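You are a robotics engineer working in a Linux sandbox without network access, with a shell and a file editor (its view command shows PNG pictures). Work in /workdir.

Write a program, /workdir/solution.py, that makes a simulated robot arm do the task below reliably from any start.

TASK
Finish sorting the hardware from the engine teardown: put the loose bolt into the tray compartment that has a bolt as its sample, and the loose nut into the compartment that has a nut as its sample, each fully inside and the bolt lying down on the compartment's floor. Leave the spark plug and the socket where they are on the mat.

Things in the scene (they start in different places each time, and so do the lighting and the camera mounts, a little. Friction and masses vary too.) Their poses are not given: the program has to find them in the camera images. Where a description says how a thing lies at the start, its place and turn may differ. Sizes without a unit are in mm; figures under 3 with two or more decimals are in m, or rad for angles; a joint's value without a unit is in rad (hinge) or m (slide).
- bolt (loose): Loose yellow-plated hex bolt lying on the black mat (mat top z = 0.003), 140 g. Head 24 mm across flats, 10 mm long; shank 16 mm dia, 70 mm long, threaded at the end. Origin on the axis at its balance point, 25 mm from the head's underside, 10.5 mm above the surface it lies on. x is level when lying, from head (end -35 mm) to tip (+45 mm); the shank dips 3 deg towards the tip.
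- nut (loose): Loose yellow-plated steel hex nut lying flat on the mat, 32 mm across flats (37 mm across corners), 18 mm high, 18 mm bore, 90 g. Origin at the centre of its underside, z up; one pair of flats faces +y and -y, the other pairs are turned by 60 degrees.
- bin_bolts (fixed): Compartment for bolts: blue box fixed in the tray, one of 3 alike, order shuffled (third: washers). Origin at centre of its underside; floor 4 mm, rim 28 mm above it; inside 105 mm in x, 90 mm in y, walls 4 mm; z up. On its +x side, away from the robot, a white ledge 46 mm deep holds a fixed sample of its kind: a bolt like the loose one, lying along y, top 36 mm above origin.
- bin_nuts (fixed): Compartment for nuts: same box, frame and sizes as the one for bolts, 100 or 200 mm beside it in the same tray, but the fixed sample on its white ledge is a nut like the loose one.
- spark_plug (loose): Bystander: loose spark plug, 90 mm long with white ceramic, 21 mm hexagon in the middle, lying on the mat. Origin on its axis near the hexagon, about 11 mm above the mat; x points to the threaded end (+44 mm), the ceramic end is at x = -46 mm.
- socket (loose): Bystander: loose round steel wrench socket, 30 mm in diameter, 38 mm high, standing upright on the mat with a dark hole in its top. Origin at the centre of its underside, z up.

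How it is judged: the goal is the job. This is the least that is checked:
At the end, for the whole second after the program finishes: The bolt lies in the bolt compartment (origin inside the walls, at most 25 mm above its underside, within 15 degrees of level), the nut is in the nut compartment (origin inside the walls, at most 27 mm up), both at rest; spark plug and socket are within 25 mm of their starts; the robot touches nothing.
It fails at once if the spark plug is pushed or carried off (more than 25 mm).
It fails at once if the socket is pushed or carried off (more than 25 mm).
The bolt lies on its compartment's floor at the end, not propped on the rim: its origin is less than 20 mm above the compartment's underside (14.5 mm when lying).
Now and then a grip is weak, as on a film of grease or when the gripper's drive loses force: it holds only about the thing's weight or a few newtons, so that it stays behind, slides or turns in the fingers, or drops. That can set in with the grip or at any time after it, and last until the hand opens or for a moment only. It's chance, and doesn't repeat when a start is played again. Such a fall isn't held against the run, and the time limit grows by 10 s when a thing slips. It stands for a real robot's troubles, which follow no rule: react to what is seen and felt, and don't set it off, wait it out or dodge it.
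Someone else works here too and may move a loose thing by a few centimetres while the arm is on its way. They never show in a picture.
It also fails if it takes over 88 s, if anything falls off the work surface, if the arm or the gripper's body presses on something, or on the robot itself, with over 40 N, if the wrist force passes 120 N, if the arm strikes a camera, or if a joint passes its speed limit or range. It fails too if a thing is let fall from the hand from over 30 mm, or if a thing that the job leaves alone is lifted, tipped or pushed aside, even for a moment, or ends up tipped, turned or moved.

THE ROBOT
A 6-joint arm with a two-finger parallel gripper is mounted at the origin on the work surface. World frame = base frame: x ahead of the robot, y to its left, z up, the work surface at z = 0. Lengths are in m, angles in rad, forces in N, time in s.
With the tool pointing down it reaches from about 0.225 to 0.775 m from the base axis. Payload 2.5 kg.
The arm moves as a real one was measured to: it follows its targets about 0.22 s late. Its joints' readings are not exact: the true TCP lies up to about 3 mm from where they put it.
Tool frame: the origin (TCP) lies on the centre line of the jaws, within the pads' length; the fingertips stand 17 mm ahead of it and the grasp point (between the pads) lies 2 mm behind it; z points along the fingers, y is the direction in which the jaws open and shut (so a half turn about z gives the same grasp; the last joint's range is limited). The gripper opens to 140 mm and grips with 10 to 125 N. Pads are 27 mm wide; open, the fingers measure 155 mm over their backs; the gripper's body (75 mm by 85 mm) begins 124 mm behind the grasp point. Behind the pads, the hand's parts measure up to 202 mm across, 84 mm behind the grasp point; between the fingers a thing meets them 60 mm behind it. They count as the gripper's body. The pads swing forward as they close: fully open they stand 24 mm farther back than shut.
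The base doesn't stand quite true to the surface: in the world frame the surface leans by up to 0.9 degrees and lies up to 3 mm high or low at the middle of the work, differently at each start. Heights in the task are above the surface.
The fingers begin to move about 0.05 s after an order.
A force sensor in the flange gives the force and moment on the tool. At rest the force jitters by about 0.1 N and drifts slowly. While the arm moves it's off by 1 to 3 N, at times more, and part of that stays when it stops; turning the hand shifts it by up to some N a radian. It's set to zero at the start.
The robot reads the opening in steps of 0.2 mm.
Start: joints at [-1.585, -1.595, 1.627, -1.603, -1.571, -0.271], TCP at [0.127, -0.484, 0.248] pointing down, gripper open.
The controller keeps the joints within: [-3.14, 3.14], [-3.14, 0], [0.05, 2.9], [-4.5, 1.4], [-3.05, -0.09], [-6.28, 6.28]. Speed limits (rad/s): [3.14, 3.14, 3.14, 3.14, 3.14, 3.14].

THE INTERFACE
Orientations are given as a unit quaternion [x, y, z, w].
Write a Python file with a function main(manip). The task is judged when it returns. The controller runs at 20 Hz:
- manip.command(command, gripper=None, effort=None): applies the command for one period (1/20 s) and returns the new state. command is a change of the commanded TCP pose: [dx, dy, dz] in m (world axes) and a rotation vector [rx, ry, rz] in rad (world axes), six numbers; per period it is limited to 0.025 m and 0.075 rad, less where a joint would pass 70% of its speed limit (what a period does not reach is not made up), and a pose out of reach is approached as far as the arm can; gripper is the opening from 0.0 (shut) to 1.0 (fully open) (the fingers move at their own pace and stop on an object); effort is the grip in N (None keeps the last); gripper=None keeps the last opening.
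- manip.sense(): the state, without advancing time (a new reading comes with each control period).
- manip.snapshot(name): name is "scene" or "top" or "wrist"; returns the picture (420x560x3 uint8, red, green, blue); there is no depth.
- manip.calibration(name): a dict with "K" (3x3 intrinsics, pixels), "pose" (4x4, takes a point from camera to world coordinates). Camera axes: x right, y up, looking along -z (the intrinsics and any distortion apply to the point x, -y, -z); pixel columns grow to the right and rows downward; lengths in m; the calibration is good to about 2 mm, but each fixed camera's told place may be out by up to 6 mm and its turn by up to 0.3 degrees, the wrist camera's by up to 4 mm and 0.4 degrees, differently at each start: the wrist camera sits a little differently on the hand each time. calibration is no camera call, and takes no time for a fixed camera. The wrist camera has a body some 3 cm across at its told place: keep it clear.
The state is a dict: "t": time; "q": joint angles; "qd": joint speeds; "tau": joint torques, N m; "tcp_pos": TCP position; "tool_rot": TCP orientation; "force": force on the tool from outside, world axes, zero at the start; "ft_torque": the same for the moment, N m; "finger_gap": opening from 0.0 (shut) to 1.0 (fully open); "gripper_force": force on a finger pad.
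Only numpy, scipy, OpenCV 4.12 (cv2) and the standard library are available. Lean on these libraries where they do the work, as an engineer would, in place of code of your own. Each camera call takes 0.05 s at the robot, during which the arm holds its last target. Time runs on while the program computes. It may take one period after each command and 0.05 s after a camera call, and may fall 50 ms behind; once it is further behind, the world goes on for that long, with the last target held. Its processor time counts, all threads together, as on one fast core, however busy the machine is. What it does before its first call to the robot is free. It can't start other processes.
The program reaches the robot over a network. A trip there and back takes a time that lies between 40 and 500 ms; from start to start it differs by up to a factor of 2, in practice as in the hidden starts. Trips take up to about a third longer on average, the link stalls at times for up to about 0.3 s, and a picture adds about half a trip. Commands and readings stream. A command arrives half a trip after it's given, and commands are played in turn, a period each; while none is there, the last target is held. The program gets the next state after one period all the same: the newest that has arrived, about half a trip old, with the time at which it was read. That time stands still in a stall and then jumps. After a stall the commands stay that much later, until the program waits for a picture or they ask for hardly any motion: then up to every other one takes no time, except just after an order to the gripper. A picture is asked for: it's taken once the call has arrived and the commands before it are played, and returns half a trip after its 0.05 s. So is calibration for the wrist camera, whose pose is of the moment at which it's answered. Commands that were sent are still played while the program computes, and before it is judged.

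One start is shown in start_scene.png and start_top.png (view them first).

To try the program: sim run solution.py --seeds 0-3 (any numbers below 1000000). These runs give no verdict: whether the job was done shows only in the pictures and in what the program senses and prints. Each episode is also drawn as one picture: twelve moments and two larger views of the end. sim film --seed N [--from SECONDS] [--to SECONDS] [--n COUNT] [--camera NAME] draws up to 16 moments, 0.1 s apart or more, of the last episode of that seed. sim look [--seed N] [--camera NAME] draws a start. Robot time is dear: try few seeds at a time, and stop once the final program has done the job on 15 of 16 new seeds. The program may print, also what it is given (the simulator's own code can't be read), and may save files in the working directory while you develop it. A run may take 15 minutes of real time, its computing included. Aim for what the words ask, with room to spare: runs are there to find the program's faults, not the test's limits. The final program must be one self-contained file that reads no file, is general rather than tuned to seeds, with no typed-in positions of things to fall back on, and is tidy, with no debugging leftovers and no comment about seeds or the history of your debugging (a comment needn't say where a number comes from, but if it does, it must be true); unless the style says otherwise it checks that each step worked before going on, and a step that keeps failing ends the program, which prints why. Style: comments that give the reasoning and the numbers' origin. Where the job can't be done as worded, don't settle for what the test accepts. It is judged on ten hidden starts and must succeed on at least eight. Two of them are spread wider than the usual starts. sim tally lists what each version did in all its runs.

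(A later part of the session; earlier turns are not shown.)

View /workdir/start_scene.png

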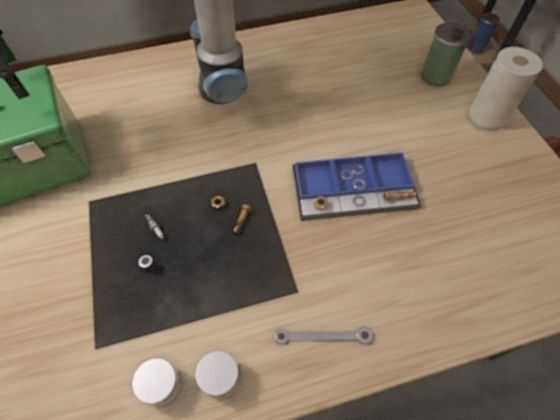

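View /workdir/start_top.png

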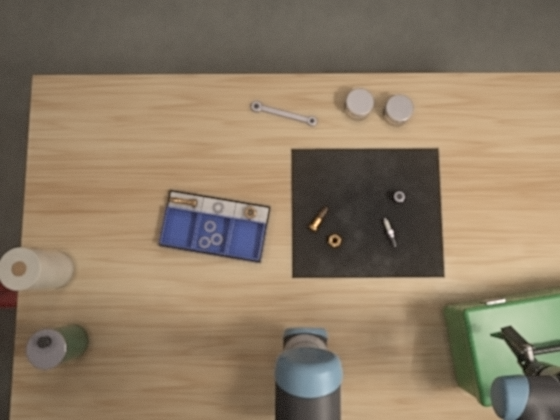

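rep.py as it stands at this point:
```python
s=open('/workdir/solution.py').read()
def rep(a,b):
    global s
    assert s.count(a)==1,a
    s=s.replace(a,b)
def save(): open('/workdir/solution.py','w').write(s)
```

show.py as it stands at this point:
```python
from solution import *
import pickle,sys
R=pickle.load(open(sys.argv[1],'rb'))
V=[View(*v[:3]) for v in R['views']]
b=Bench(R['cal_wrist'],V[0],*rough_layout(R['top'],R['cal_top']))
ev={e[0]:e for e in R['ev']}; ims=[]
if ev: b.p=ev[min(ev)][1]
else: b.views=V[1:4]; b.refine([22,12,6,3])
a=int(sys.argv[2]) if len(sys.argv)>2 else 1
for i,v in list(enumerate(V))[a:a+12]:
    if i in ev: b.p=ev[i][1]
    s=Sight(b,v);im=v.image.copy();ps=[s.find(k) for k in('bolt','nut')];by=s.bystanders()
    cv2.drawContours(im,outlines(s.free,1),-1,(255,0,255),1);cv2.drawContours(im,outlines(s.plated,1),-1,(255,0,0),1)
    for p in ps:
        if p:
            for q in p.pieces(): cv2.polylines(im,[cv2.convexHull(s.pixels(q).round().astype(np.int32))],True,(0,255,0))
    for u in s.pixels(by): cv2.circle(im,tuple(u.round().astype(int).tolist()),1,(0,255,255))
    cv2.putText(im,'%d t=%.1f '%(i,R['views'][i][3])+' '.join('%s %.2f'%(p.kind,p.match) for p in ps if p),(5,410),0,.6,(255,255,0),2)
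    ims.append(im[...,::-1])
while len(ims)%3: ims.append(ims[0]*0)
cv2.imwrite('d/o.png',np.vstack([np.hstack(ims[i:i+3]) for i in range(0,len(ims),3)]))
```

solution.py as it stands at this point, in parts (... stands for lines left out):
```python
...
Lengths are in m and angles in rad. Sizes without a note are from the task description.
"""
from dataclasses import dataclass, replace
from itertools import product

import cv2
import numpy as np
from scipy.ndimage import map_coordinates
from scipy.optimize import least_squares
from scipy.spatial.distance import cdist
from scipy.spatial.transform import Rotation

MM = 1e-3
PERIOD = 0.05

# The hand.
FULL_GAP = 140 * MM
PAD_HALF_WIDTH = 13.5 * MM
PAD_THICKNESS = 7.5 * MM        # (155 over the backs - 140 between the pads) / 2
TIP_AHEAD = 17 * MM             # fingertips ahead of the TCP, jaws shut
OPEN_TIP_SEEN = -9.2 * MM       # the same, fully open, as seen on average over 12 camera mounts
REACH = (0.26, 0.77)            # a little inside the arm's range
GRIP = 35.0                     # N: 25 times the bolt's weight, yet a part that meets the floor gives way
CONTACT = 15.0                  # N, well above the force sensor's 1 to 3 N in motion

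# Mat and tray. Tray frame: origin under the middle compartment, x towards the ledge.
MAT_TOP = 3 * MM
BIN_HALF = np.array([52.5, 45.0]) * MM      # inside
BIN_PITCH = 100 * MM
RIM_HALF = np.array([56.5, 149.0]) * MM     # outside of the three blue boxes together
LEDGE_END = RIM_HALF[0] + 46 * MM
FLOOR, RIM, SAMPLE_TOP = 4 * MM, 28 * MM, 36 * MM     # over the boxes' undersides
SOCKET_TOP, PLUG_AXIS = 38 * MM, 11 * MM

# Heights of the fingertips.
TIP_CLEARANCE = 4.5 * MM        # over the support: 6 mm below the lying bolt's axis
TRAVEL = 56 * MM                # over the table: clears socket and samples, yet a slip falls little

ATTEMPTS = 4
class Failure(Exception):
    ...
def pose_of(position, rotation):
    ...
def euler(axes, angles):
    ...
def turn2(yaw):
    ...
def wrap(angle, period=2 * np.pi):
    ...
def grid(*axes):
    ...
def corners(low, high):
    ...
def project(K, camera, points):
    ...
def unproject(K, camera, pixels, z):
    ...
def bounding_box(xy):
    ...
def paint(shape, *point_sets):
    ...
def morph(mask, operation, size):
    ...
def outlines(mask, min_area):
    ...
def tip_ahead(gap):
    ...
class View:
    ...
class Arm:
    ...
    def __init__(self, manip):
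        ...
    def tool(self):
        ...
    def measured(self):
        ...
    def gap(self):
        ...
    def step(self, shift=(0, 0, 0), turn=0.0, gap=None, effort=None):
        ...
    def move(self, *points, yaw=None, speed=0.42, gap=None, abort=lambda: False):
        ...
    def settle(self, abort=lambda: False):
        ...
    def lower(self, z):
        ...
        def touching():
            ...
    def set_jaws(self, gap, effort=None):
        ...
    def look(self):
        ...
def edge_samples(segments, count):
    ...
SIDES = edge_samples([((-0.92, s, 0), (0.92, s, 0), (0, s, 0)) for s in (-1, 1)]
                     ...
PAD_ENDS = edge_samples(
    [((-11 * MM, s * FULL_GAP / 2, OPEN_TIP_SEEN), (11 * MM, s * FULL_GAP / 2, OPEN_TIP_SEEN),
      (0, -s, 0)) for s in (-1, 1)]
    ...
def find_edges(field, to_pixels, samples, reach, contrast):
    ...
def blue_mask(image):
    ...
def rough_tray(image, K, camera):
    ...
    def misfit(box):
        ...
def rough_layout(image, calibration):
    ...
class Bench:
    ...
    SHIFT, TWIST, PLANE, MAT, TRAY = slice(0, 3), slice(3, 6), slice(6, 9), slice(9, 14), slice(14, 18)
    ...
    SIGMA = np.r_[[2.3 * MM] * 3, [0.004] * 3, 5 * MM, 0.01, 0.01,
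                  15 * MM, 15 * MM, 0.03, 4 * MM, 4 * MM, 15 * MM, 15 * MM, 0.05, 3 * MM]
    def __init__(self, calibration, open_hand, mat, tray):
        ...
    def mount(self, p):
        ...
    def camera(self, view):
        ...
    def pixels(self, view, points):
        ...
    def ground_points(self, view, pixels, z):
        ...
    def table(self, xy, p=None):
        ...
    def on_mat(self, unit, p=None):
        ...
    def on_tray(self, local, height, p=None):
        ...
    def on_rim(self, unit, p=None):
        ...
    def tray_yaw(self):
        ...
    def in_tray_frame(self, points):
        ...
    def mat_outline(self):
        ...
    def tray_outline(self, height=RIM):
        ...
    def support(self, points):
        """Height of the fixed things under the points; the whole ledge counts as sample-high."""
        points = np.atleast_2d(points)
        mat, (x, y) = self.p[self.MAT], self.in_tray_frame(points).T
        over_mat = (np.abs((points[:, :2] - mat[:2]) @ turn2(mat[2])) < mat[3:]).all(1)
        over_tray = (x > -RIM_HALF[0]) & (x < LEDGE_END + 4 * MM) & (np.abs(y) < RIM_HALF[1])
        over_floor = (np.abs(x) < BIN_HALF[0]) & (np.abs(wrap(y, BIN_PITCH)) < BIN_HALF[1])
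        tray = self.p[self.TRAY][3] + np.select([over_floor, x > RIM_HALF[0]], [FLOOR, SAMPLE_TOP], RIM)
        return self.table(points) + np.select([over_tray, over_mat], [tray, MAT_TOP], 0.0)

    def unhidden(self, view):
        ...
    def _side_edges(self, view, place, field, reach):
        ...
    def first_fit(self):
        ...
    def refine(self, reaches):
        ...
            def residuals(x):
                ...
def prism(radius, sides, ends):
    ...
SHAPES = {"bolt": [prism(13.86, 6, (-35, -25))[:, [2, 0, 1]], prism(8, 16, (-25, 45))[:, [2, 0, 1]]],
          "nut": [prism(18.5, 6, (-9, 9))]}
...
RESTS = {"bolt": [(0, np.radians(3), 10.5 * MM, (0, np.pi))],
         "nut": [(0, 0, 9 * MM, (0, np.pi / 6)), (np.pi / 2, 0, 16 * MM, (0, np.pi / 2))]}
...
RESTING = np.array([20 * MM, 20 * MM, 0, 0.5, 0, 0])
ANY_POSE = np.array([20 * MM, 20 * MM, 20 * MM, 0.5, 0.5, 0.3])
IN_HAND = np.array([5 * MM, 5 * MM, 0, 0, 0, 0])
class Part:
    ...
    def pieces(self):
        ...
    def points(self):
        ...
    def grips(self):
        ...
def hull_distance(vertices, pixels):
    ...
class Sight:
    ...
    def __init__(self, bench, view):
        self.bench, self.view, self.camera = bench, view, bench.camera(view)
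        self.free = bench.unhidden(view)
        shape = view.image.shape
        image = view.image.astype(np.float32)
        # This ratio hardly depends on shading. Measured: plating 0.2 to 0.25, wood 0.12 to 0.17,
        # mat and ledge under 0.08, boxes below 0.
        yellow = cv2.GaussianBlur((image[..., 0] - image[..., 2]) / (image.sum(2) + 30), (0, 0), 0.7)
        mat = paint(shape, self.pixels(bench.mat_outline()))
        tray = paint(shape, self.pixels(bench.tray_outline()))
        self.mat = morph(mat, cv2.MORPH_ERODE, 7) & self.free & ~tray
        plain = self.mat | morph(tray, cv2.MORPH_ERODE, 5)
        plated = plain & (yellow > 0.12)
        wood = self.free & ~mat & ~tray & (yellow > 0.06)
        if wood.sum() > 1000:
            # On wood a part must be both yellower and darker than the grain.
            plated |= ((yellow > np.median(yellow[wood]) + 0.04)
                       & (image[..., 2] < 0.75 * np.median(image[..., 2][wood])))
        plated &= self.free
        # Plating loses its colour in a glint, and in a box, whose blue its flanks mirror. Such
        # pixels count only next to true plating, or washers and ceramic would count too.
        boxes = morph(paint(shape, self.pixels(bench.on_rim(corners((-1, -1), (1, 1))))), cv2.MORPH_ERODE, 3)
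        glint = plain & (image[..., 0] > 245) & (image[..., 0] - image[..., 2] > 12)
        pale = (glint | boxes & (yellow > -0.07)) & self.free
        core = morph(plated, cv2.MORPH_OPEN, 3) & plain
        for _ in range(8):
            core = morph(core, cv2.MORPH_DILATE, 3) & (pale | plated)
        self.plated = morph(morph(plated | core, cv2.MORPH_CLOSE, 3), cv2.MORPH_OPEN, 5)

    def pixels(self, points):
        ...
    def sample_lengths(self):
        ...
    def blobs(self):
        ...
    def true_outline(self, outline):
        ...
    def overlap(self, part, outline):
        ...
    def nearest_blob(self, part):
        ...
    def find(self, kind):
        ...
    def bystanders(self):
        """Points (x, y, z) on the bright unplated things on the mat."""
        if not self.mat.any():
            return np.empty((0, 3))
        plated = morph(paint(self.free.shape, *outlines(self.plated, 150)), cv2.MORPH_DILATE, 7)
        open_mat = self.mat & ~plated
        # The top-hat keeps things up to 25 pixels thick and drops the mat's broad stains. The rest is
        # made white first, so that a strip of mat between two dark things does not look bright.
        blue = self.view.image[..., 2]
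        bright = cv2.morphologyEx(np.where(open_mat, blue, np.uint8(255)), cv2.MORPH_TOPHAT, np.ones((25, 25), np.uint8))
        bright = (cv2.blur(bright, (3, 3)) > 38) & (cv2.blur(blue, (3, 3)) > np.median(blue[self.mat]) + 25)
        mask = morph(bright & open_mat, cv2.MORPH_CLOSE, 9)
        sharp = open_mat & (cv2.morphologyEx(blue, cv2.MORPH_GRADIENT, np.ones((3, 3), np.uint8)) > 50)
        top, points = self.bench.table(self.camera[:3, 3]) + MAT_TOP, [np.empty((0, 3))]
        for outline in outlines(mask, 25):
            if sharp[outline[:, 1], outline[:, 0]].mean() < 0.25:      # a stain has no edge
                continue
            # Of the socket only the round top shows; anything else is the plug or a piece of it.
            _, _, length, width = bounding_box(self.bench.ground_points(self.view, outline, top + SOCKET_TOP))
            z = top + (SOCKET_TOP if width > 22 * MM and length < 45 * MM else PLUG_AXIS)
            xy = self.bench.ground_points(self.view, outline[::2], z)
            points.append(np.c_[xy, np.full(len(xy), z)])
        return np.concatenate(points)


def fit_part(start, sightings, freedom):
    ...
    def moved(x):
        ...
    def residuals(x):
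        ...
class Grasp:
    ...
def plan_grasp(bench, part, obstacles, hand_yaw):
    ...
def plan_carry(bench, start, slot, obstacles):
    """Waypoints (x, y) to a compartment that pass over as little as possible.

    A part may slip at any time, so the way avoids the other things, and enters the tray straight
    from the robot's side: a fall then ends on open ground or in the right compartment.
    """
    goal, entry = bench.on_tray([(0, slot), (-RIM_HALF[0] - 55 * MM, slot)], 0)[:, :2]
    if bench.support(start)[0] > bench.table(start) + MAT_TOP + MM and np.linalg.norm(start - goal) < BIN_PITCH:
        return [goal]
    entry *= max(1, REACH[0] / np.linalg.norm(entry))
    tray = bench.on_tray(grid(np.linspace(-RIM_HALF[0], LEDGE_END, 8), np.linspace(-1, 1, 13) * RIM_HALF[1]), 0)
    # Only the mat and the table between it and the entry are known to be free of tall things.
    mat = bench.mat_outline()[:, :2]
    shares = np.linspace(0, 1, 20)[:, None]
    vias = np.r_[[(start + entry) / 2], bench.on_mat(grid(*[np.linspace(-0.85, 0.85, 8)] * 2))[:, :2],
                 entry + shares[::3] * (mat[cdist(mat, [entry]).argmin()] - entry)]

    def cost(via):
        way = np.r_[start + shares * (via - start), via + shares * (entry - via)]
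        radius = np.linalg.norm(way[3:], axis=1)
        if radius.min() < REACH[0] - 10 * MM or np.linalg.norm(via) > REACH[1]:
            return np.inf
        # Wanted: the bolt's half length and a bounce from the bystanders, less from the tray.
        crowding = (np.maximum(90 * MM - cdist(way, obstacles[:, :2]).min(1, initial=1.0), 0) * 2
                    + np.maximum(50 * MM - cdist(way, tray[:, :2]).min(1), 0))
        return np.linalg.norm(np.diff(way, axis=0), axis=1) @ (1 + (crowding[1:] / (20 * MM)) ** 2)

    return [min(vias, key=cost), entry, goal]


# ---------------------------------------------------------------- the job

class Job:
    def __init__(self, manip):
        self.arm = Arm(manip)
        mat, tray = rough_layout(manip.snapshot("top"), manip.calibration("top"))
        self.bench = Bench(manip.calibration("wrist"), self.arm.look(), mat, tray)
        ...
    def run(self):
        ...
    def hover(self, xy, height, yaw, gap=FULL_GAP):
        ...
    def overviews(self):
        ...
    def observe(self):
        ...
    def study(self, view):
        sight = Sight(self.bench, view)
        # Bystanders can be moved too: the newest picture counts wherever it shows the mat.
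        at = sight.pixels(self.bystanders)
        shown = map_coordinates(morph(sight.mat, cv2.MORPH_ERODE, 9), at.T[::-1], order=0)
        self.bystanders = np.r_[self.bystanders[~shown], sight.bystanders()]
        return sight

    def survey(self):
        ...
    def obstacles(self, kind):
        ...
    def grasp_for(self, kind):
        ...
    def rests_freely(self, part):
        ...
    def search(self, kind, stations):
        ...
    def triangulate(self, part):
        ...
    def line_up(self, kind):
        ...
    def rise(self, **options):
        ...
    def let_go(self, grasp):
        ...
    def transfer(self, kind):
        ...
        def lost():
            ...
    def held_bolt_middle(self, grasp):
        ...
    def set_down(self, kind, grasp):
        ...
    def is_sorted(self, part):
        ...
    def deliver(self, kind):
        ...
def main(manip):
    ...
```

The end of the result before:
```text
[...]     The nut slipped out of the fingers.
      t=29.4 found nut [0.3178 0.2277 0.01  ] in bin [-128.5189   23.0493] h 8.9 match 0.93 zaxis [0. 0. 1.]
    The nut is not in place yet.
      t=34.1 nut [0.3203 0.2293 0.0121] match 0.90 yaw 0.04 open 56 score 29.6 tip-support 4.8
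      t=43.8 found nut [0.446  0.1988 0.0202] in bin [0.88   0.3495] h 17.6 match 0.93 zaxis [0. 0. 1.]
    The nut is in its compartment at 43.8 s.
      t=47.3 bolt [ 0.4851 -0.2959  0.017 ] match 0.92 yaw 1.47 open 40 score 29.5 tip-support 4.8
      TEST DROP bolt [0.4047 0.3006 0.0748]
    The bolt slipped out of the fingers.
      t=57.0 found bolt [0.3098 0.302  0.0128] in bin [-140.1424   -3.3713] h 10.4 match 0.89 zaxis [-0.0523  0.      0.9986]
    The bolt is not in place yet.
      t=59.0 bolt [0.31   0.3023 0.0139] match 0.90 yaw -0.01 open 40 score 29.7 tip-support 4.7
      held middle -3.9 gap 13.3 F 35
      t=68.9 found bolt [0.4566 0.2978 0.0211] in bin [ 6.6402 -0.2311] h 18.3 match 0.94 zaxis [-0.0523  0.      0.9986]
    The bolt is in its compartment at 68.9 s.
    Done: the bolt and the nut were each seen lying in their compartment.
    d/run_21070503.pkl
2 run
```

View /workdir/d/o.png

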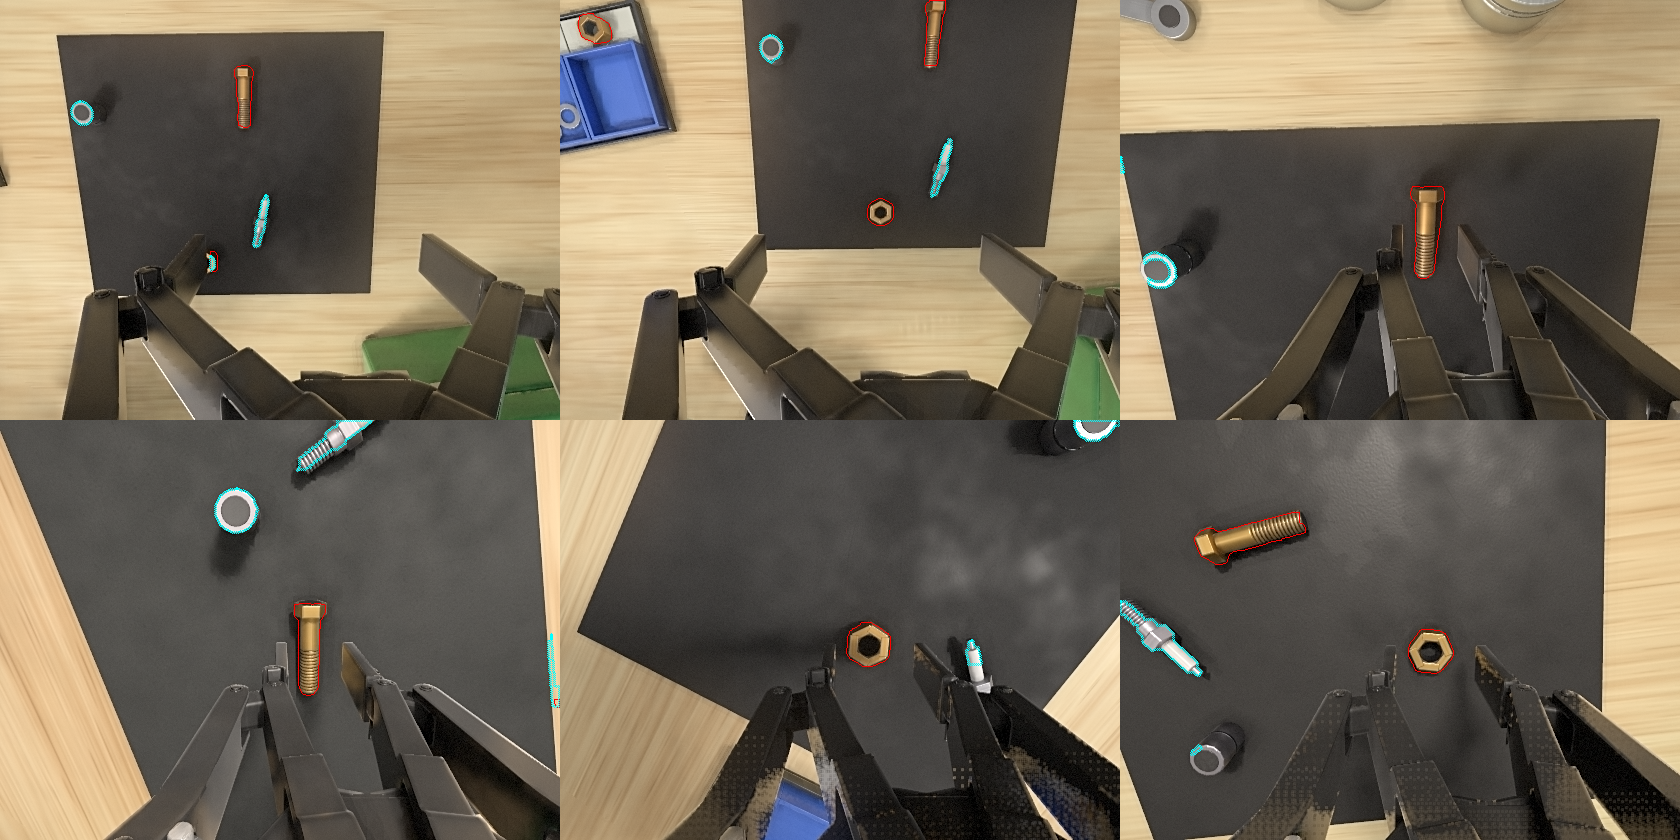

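```bash
cd /workdir; python3 show.py d/run_21070503.pkl 5
```

View /workdir/d/o.png

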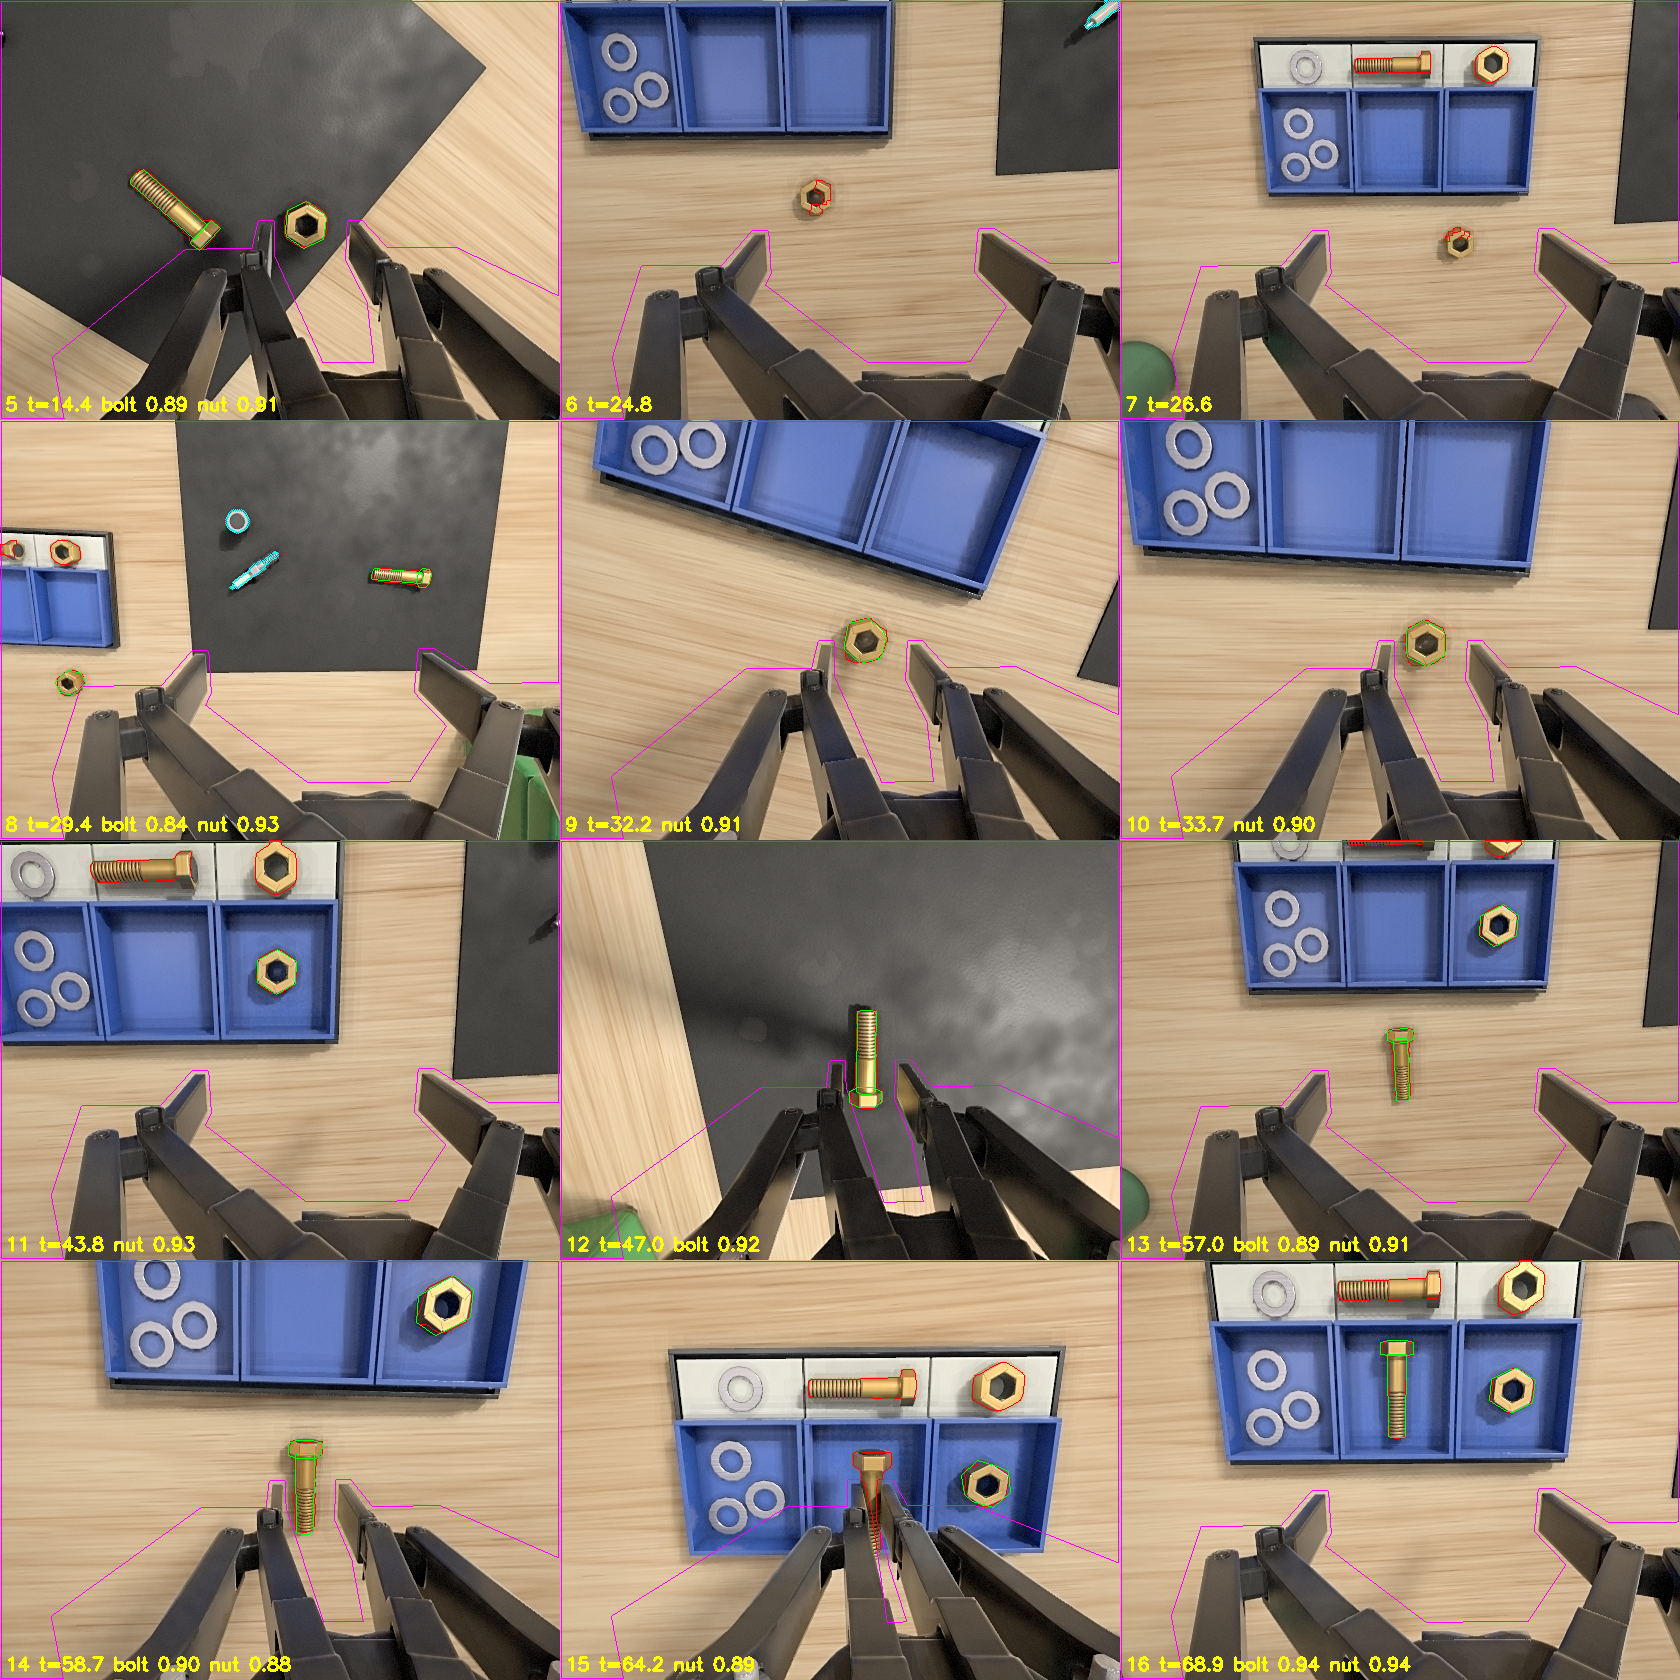

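```bash
cd /workdir; python3 - <<'E'
import pickle,cv2,numpy as np
ims=[]
for f,i,(u,v) in(('21070503',6,(255,197)),('21070503',7,(338,243)),('21070503',9,(305,220)),('21047085',5,(280,190)),('21047085',6,(305,220)),('21070503',13,(282,222))):
    im=pickle.load(open(f'd/run_{f}.pkl','rb'))['views'][i][0];I=im.astype(np.float32)
    y=cv2.GaussianBlur((I[...,0]-I[...,2])/(I.sum(2)+30),(0,0),.7);y2=cv2.GaussianBlur((I[...,1]-I[...,2])/(I.sum(2)+30),(0,0),.7)
    sl=np.s_[v-45:v+45,u-45:u+45]
    cm=lambda a:cv2.applyColorMap(np.clip((a[sl]-np.median(a[sl]))/.16*255+64,0,255).astype(np.uint8),cv2.COLORMAP_TURBO)
    ims.append(np.vstack([im[sl][...,::-1],cm(y),cm(y2)]))
    if i==6 and f[4]=='0': print(im[v,u-20:u+20:2].T, np.round(y[v,u-20:u+20:2],2),np.round(y2[v,u-20:u+20:2],2))
cv2.imwrite('d/o.png',cv2.resize(np.hstack(ims),None,fx=3,fy=3,interpolation=0))
E
```

View /workdir/d/o.png

```text
[[158 111 109 188 190 195  68  52  50  68  93 105  76  85  86 185 186 186
  166 169]
 [136  90  85 159 157 167  51  43  42  59  83  94  64  73  69 159 154 154
  140 146]
 [107  63  51 110 100 119  25  30  31  46  68  78  48  56  44 115  98 103
  101 114]] [0.12 0.15 0.2  0.18 0.18 0.16 0.22 0.14 0.12 0.11 0.09 0.09 0.12 0.12
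 0.19 0.17 0.18 0.18 0.15 0.12] [0.07 0.09 0.12 0.11 0.12 0.1  0.13 0.08 0.07 0.06 0.06 0.06 0.07 0.07
 0.11 0.11 0.12 0.11 0.09 0.07]
```

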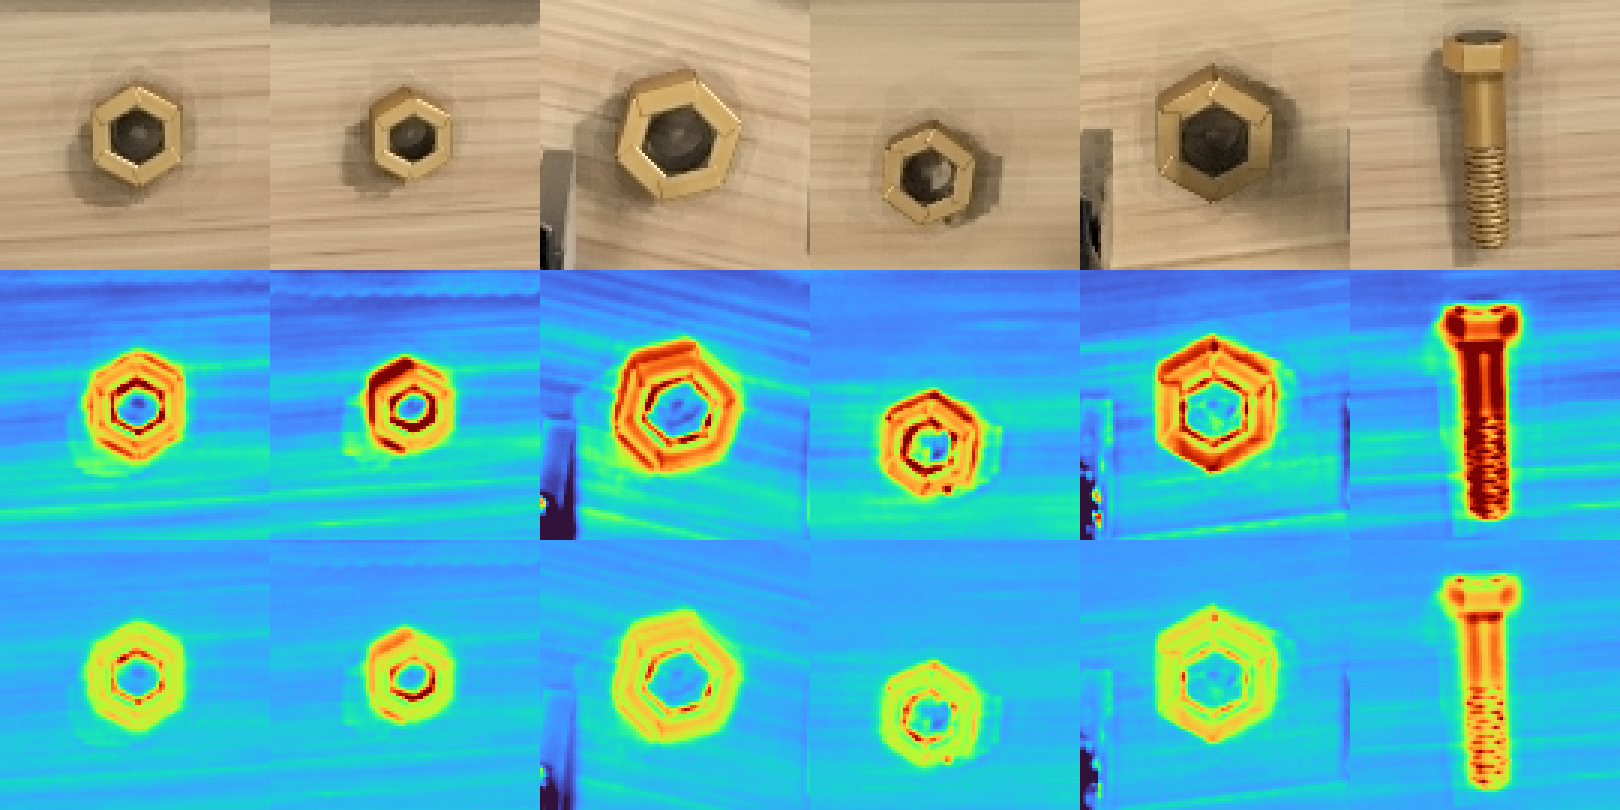

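```bash
cd /workdir; python3 - <<'E'
from rep import *
import rep as r
rep("""        # This ratio hardly depends on shading. Measured: plating 0.2 to 0.25, wood 0.12 to 0.17,
        # mat and ledge under 0.08, boxes below 0.
        yellow = cv2.GaussianBlur((image[..., 0] - image[..., 2]) / (image.sum(2) + 30), (0, 0), 0.7)
""","""        # Red and green over blue, as shares of the sum, hardly depend on shading. Measured for red:
        # plating 0.17 to 0.25, wood 0.1 to 0.17, mat and ledge under 0.08, boxes below 0.
        shares = (image[..., :2] - image[..., 2:]) / (image.sum(2, keepdims=True) + 30)
        yellow, lime = cv2.GaussianBlur(shares, (0, 0), 0.7).transpose(2, 0, 1)
""")
rep("""            # On wood a part must be both yellower and darker than the grain.
            plated |= ((yellow > np.median(yellow[wood]) + 0.04)
                       & (image[..., 2] < 0.75 * np.median(image[..., 2][wood])))
""","""            # Against wood, green tells more: plating is 0.05 or more above it, the grain only 0.01.
            plated |= (lime > np.median(lime[wood]) + 0.028) & (yellow > np.median(yellow[wood]) + 0.02)
""")
rep("""        self.plated = morph(morph(plated | core, cv2.MORPH_CLOSE, 3), cv2.MORPH_OPEN, 5)
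""","""        self.plated = morph(binary_fill_holes(morph(plated | core, cv2.MORPH_CLOSE, 3)), cv2.MORPH_OPEN, 5)
""")
rep("from scipy.ndimage import map_coordinates\n","from scipy.ndimage import binary_fill_holes, map_coordinates\n")
rep("from scipy.spatial.distance","from scipy.sparse.csgraph import dijkstra\nfrom scipy.spatial import cKDTree\nfrom scipy.spatial.distance")
rep("""        over_tray = (x > -RIM_HALF[0]) & (x < LEDGE_END + 4 * MM) & (np.abs(y) < RIM_HALF[1])
""","""        over_tray = (x > -RIM_HALF[0] - FRAME) & (x < LEDGE_END + FRAME) & (np.abs(y) < RIM_HALF[1] + FRAME)
""")
rep("""        over_floor = (np.abs(x) < BIN_HALF[0]) & (np.abs(wrap(y, BIN_PITCH)) < BIN_HALF[1])
""","""        over_floor = (np.abs(x) < BIN_HALF[0]) & (np.abs(wrap(y, BIN_PITCH)) < BIN_HALF[1])
        over_floor &= np.abs(y) < RIM_HALF[1]
""")
rep("LEDGE_END = RIM_HALF[0] + 46 * MM\n","LEDGE_END = RIM_HALF[0] + 46 * MM\nFRAME = 6 * MM                              # the dark frame round it all, judged from pictures\n")
# bystander memory
rep('''        """Points (x, y, z) on the bright unplated things on the mat."""
        if not self.mat.any():
            return np.empty((0, 3))
''','''        """Points (x, y, z) on the bright unplated things on the mat, and a mask of the bare mat."""
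        if not self.mat.any():
            return np.empty((0, 3)), self.mat
''')
rep("        return np.concatenate(points)\n","        return np.concatenate(points), morph(self.mat & ~paint(mask.shape, *outlines(mask, 25)), cv2.MORPH_ERODE, 9)\n")
rep("""        # Bystanders can be moved too: the newest picture counts wherever it shows the mat.
        at = sight.pixels(self.bystanders)
        shown = map_coordinates(morph(sight.mat, cv2.MORPH_ERODE, 9), at.T[::-1], order=0)
        self.bystanders = np.r_[self.bystanders[~shown], sight.bystanders()]
""","""        # Bystanders can be moved too, so forget what was seen earlier where the mat is now bare.
        points, bare = sight.bystanders()
        gone = map_coordinates(bare, sight.pixels(self.bystanders).T[::-1], order=0)
        self.bystanders = np.r_[self.bystanders[~gone], points]
""")
a=r.s.index("    entry *= max(1, REACH[0]"); b=r.s.index("# ---------------------------------------------------------------- the job")
r.s=r.s[:a]+'''    entry *= max(1, REACH[0] / np.linalg.norm(entry))
    tray = bench.on_tray(grid(np.linspace(-RIM_HALF[0], LEDGE_END, 12), np.linspace(-1, 1, 21) * RIM_HALF[1]), 0)
    # Only the mat and the table between it and the tray are known to be free of tall things.
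    nodes = np.r_[[start, entry], bench.on_mat(grid(*[np.linspace(-0.9, 0.9, 6)] * 2))[:, :2],
                  bench.on_tray(grid([-RIM_HALF[0] - 55 * MM], np.linspace(-0.2, 0.2, 5)), 0)[:, :2]]
    nodes = nodes[(np.linalg.norm(nodes, axis=1) < REACH[1]) | (np.arange(len(nodes)) < 2)]
    shares = (np.arange(16)[:, None] + 0.5) / 16
    legs = nodes[:, None, None] + shares * (nodes - nodes[:, None])[:, :, None]
    # Wanted: the bolt's half length and a bounce from the other things, less from the tray,
    # and never closer to the base than the arm reaches.
    crowding = (np.maximum(90 * MM - cKDTree(obstacles[:, :2]).query(legs)[0], 0)
                + 1.5 * np.maximum(50 * MM - cKDTree(tray[:, :2]).query(legs)[0], 0)
                + 20 * np.maximum(REACH[0] - np.linalg.norm(legs, axis=-1), 0))
    cost = cdist(nodes, nodes) * (1 + (crowding / (15 * MM)) ** 2).mean(-1) + 20 * MM   # per corner
    towards_entry = dijkstra(cost, indices=1, return_predecessors=True)[1]
    way = [towards_entry[0]]
    while way[-1] != 1:
        way.append(towards_entry[way[-1]])
    return [*nodes[way], goal]


'''+r.s[b:]
save()
E
sed -i 's/by=s.bystanders()/by=s.bystanders()[0]/' show.py t4.py
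cat > t6.py <<'E'
from solution import *
import pickle,glob,time
ims=[]
for f in sorted(glob.glob('d/run_2[01]*.pkl'))[4:]:
    R=pickle.load(open(f,'rb'));V=[View(*v[:3]) for v in R['views']]
    if len(V)<5: continue
    b=Bench(R['cal_wrist'],V[0],*rough_layout(R['top'],R['cal_top']));b.views=V[1:4];b.first_fit();ev={e[0]:e for e in R['ev']}
    S=[Sight(b,v) for v in V[1:3]];by=np.concatenate([s.bystanders()[0] for s in S])
    P={k:max((p for p in(s.find(k) for s in S) if p),key=lambda p:p.match) for k in('bolt','nut')}
    l=Sight(b,V[3]).sample_lengths();_,n,bo=sorted(l,key=l.get)
    im=np.full((280,460,3),255,np.uint8);px=lambda p:np.c_[(.55-np.atleast_2d(p)[:,1])*440,(.8-np.atleast_2d(p)[:,0])*440].astype(np.int32)
    for o in(b.mat_outline(),b.tray_outline()):cv2.polylines(im,[px(o)],True,(0,0,0))
    for u in px(by):im[u[1],u[0]]=(255,0,0)
    for k,sl,o,c in(('bolt',bo,'nut',(0,0,255)),('nut',n,'bolt',(0,160,0))):
        t0=time.time();w=plan_carry(b,P[k].pos[:2],sl,np.r_[by,P[o].points()]);dt=time.time()-t0
        cv2.polylines(im,[px(np.array([P[k].pos[:2],*w]))],False,c)
        for u in px(P[k].points()):im[u[1],u[0]]=c
    ims.append(im);out=[]
    for i,v in enumerate(V[1:],1):
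        if i in ev:b.p=ev[i][1]
        s=Sight(b,v);ps=[s.find(k) for k in('bolt','nut')]
        out.append('%d:%s'%(len(list(s.blobs())),'/'.join('%d'%(p.match*100) if p else '-' for p in ps)))
    print(f[6:14],round(dt,2),' '.join(out))
cv2.imwrite('d/o.png',np.vstack([np.hstack(ims[i:i+4]) for i in range(len(ims)-20,len(ims),4)]))
E
OMP_NUM_THREADS=1 python3 t6.py
```

View /workdir/d/o.png

```text
20300601 0.02 2:84/84 2:82/90 0:-/- 1:-/93 2:88/93 0:-/- 0:-/-
20302135 0.02 2:82/90 2:82/78 0:-/- 2:90/88 1:90/- 0:-/- 0:-/-
20302882 0.02 2:78/74 2:81/87 0:-/- 2:84/89 2:90/92 0:-/- 0:-/-
20304609 0.02 2:79/72 2:80/85 0:-/- 2:88/89 2:87/89 1:88/- 0:-/- 0:-/-
20348934 0.02 2:84/81 2:81/84 1:-/64 1:-/93 1:88/- 0:-/- 1:-/-
20351048 0.02 2:82/89 2:70/85 0:-/- 1:-/91 1:87/- 0:-/- 0:-/-
20437282 0.02 2:78/90 2:84/81 1:-/92 1:87/- 1:-/65 1:87/- 1:90/- 1:86/-
20443263 0.02 2:77/81 2:76/78 0:-/- 2:87/91 2:85/89 1:-/66 1:91/- 1:83/- 1:-/79 1:-/81 2:60/83
20453967 0.02 2:82/85 2:81/83 0:-/- 2:88/93 1:-/66 1:86/- 1:88/- 1:87/- 1:-/91 2:83/97
20457409 0.02 2:81/71 2:76/84 1:-/- 2:89/89 2:74/- 1:89/- 1:90/- 1:90/- 1:-/88 2:90/93
20497023 0.02 2:88/90 2:86/77 0:-/- 2:91/95 1:75/- 1:88/- 1:90/- 1:88/- 1:85/- 1:88/- 1:90/- 1:88/- 1:83/- 1:90/- 1:86/- 1:-/78 1:-/91 2:89/83
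20502720 0.02 2:84/87 2:85/77 1:-/91 2:88/- 1:79/- 1:88/- 2:88/91 1:88/- 1:90/- 1:88/- 2:89/92 1:88/- 1:89/- 1:88/- 2:89/91 1:87/- 1:89/- 1:87/- 2:88/91 1:86/- 1:89/- 1:89/- 2:88/91 1:89/- 1:90/- 1:88/- 2:89/91 1:88/-
20508720 0.02 2:78/81 2:80/86 0:-/- 1:89/- 1:-/67 1:89/- 1:88/- 1:90/- 2:-/90 2:91/94
20524321 0.02 2:79/88 2:82/77 0:-/- 1:86/- 1:75/- 1:75/- 1:90/- 1:91/- 1:90/- 1:91/- 1:92/- 1:91/- 1:91/- 1:89/- 1:92/- 1:91/- 1:91/- 1:90/- 1:91/- 1:90/- 1:91/- 1:90/- 1:92/- 1:92/- 1:90/- 1:90/- 1:91/- 1:91/- 1:90/-
20775753 0.02 2:78/90 2:84/81 1:-/92 1:86/- 1:-/62 1:88/- 1:-/91 2:91/94
20778408 0.02 2:77/81 2:76/78 0:-/- 2:87/92 2:85/90 1:-/60 1:91/- 1:-/88 2:87/93
20823423 0.02 2:85/87 2:85/79 0:-/- 2:90/93 1:-/94 1:93/- 1:95/- 2:-/82 2:92/88
20823699 0.02 2:82/88 2:83/75 1:-/75 1:-/80 1:-/80 1:-/88 1:-/91 1:-/95 1:88/- 2:-/66 2:88/91
20827876 0.02 2:78/77 2:78/85 0:-/- 2:88/93 1:-/94 1:91/- 2:67/89 2:89/90
20848078 0.02 2:79/76 2:79/86 0:-/- 2:-/90 2:84/78 1:-/91 1:-/95 1:92/- 1:88/- 2:-/88 2:87/86
20874924 0.02 2:85/81 2:87/85 0:-/- 2:89/91 2:92/90 1:-/95 1:93/- 2:77/86 2:85/86
21047085 0.02 2:79/86 2:81/78 0:-/- 1:-/91 1:-/90 1:-/92 1:-/94 1:-/75 1:88/- 1:92/- 2:92/90 2:91/88 2:-/89 2:89/92
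21061867 0.02 2:78/75 2:84/86 0:-/- 2:-/90 1:-/90 1:-/92 1:-/91 1:-/94 1:-/90 1:92/- 2:89/87 3:97/80 2:76/88 2:93/92
21070503 0.02 2:82/82 2:84/91 0:-/- 2:-/93 2:89/91 1:-/91 1:-/93 2:84/93 1:-/94 1:-/94 1:-/92 1:92/- 2:93/91 2:91/87 2:-/88 2:93/94
```

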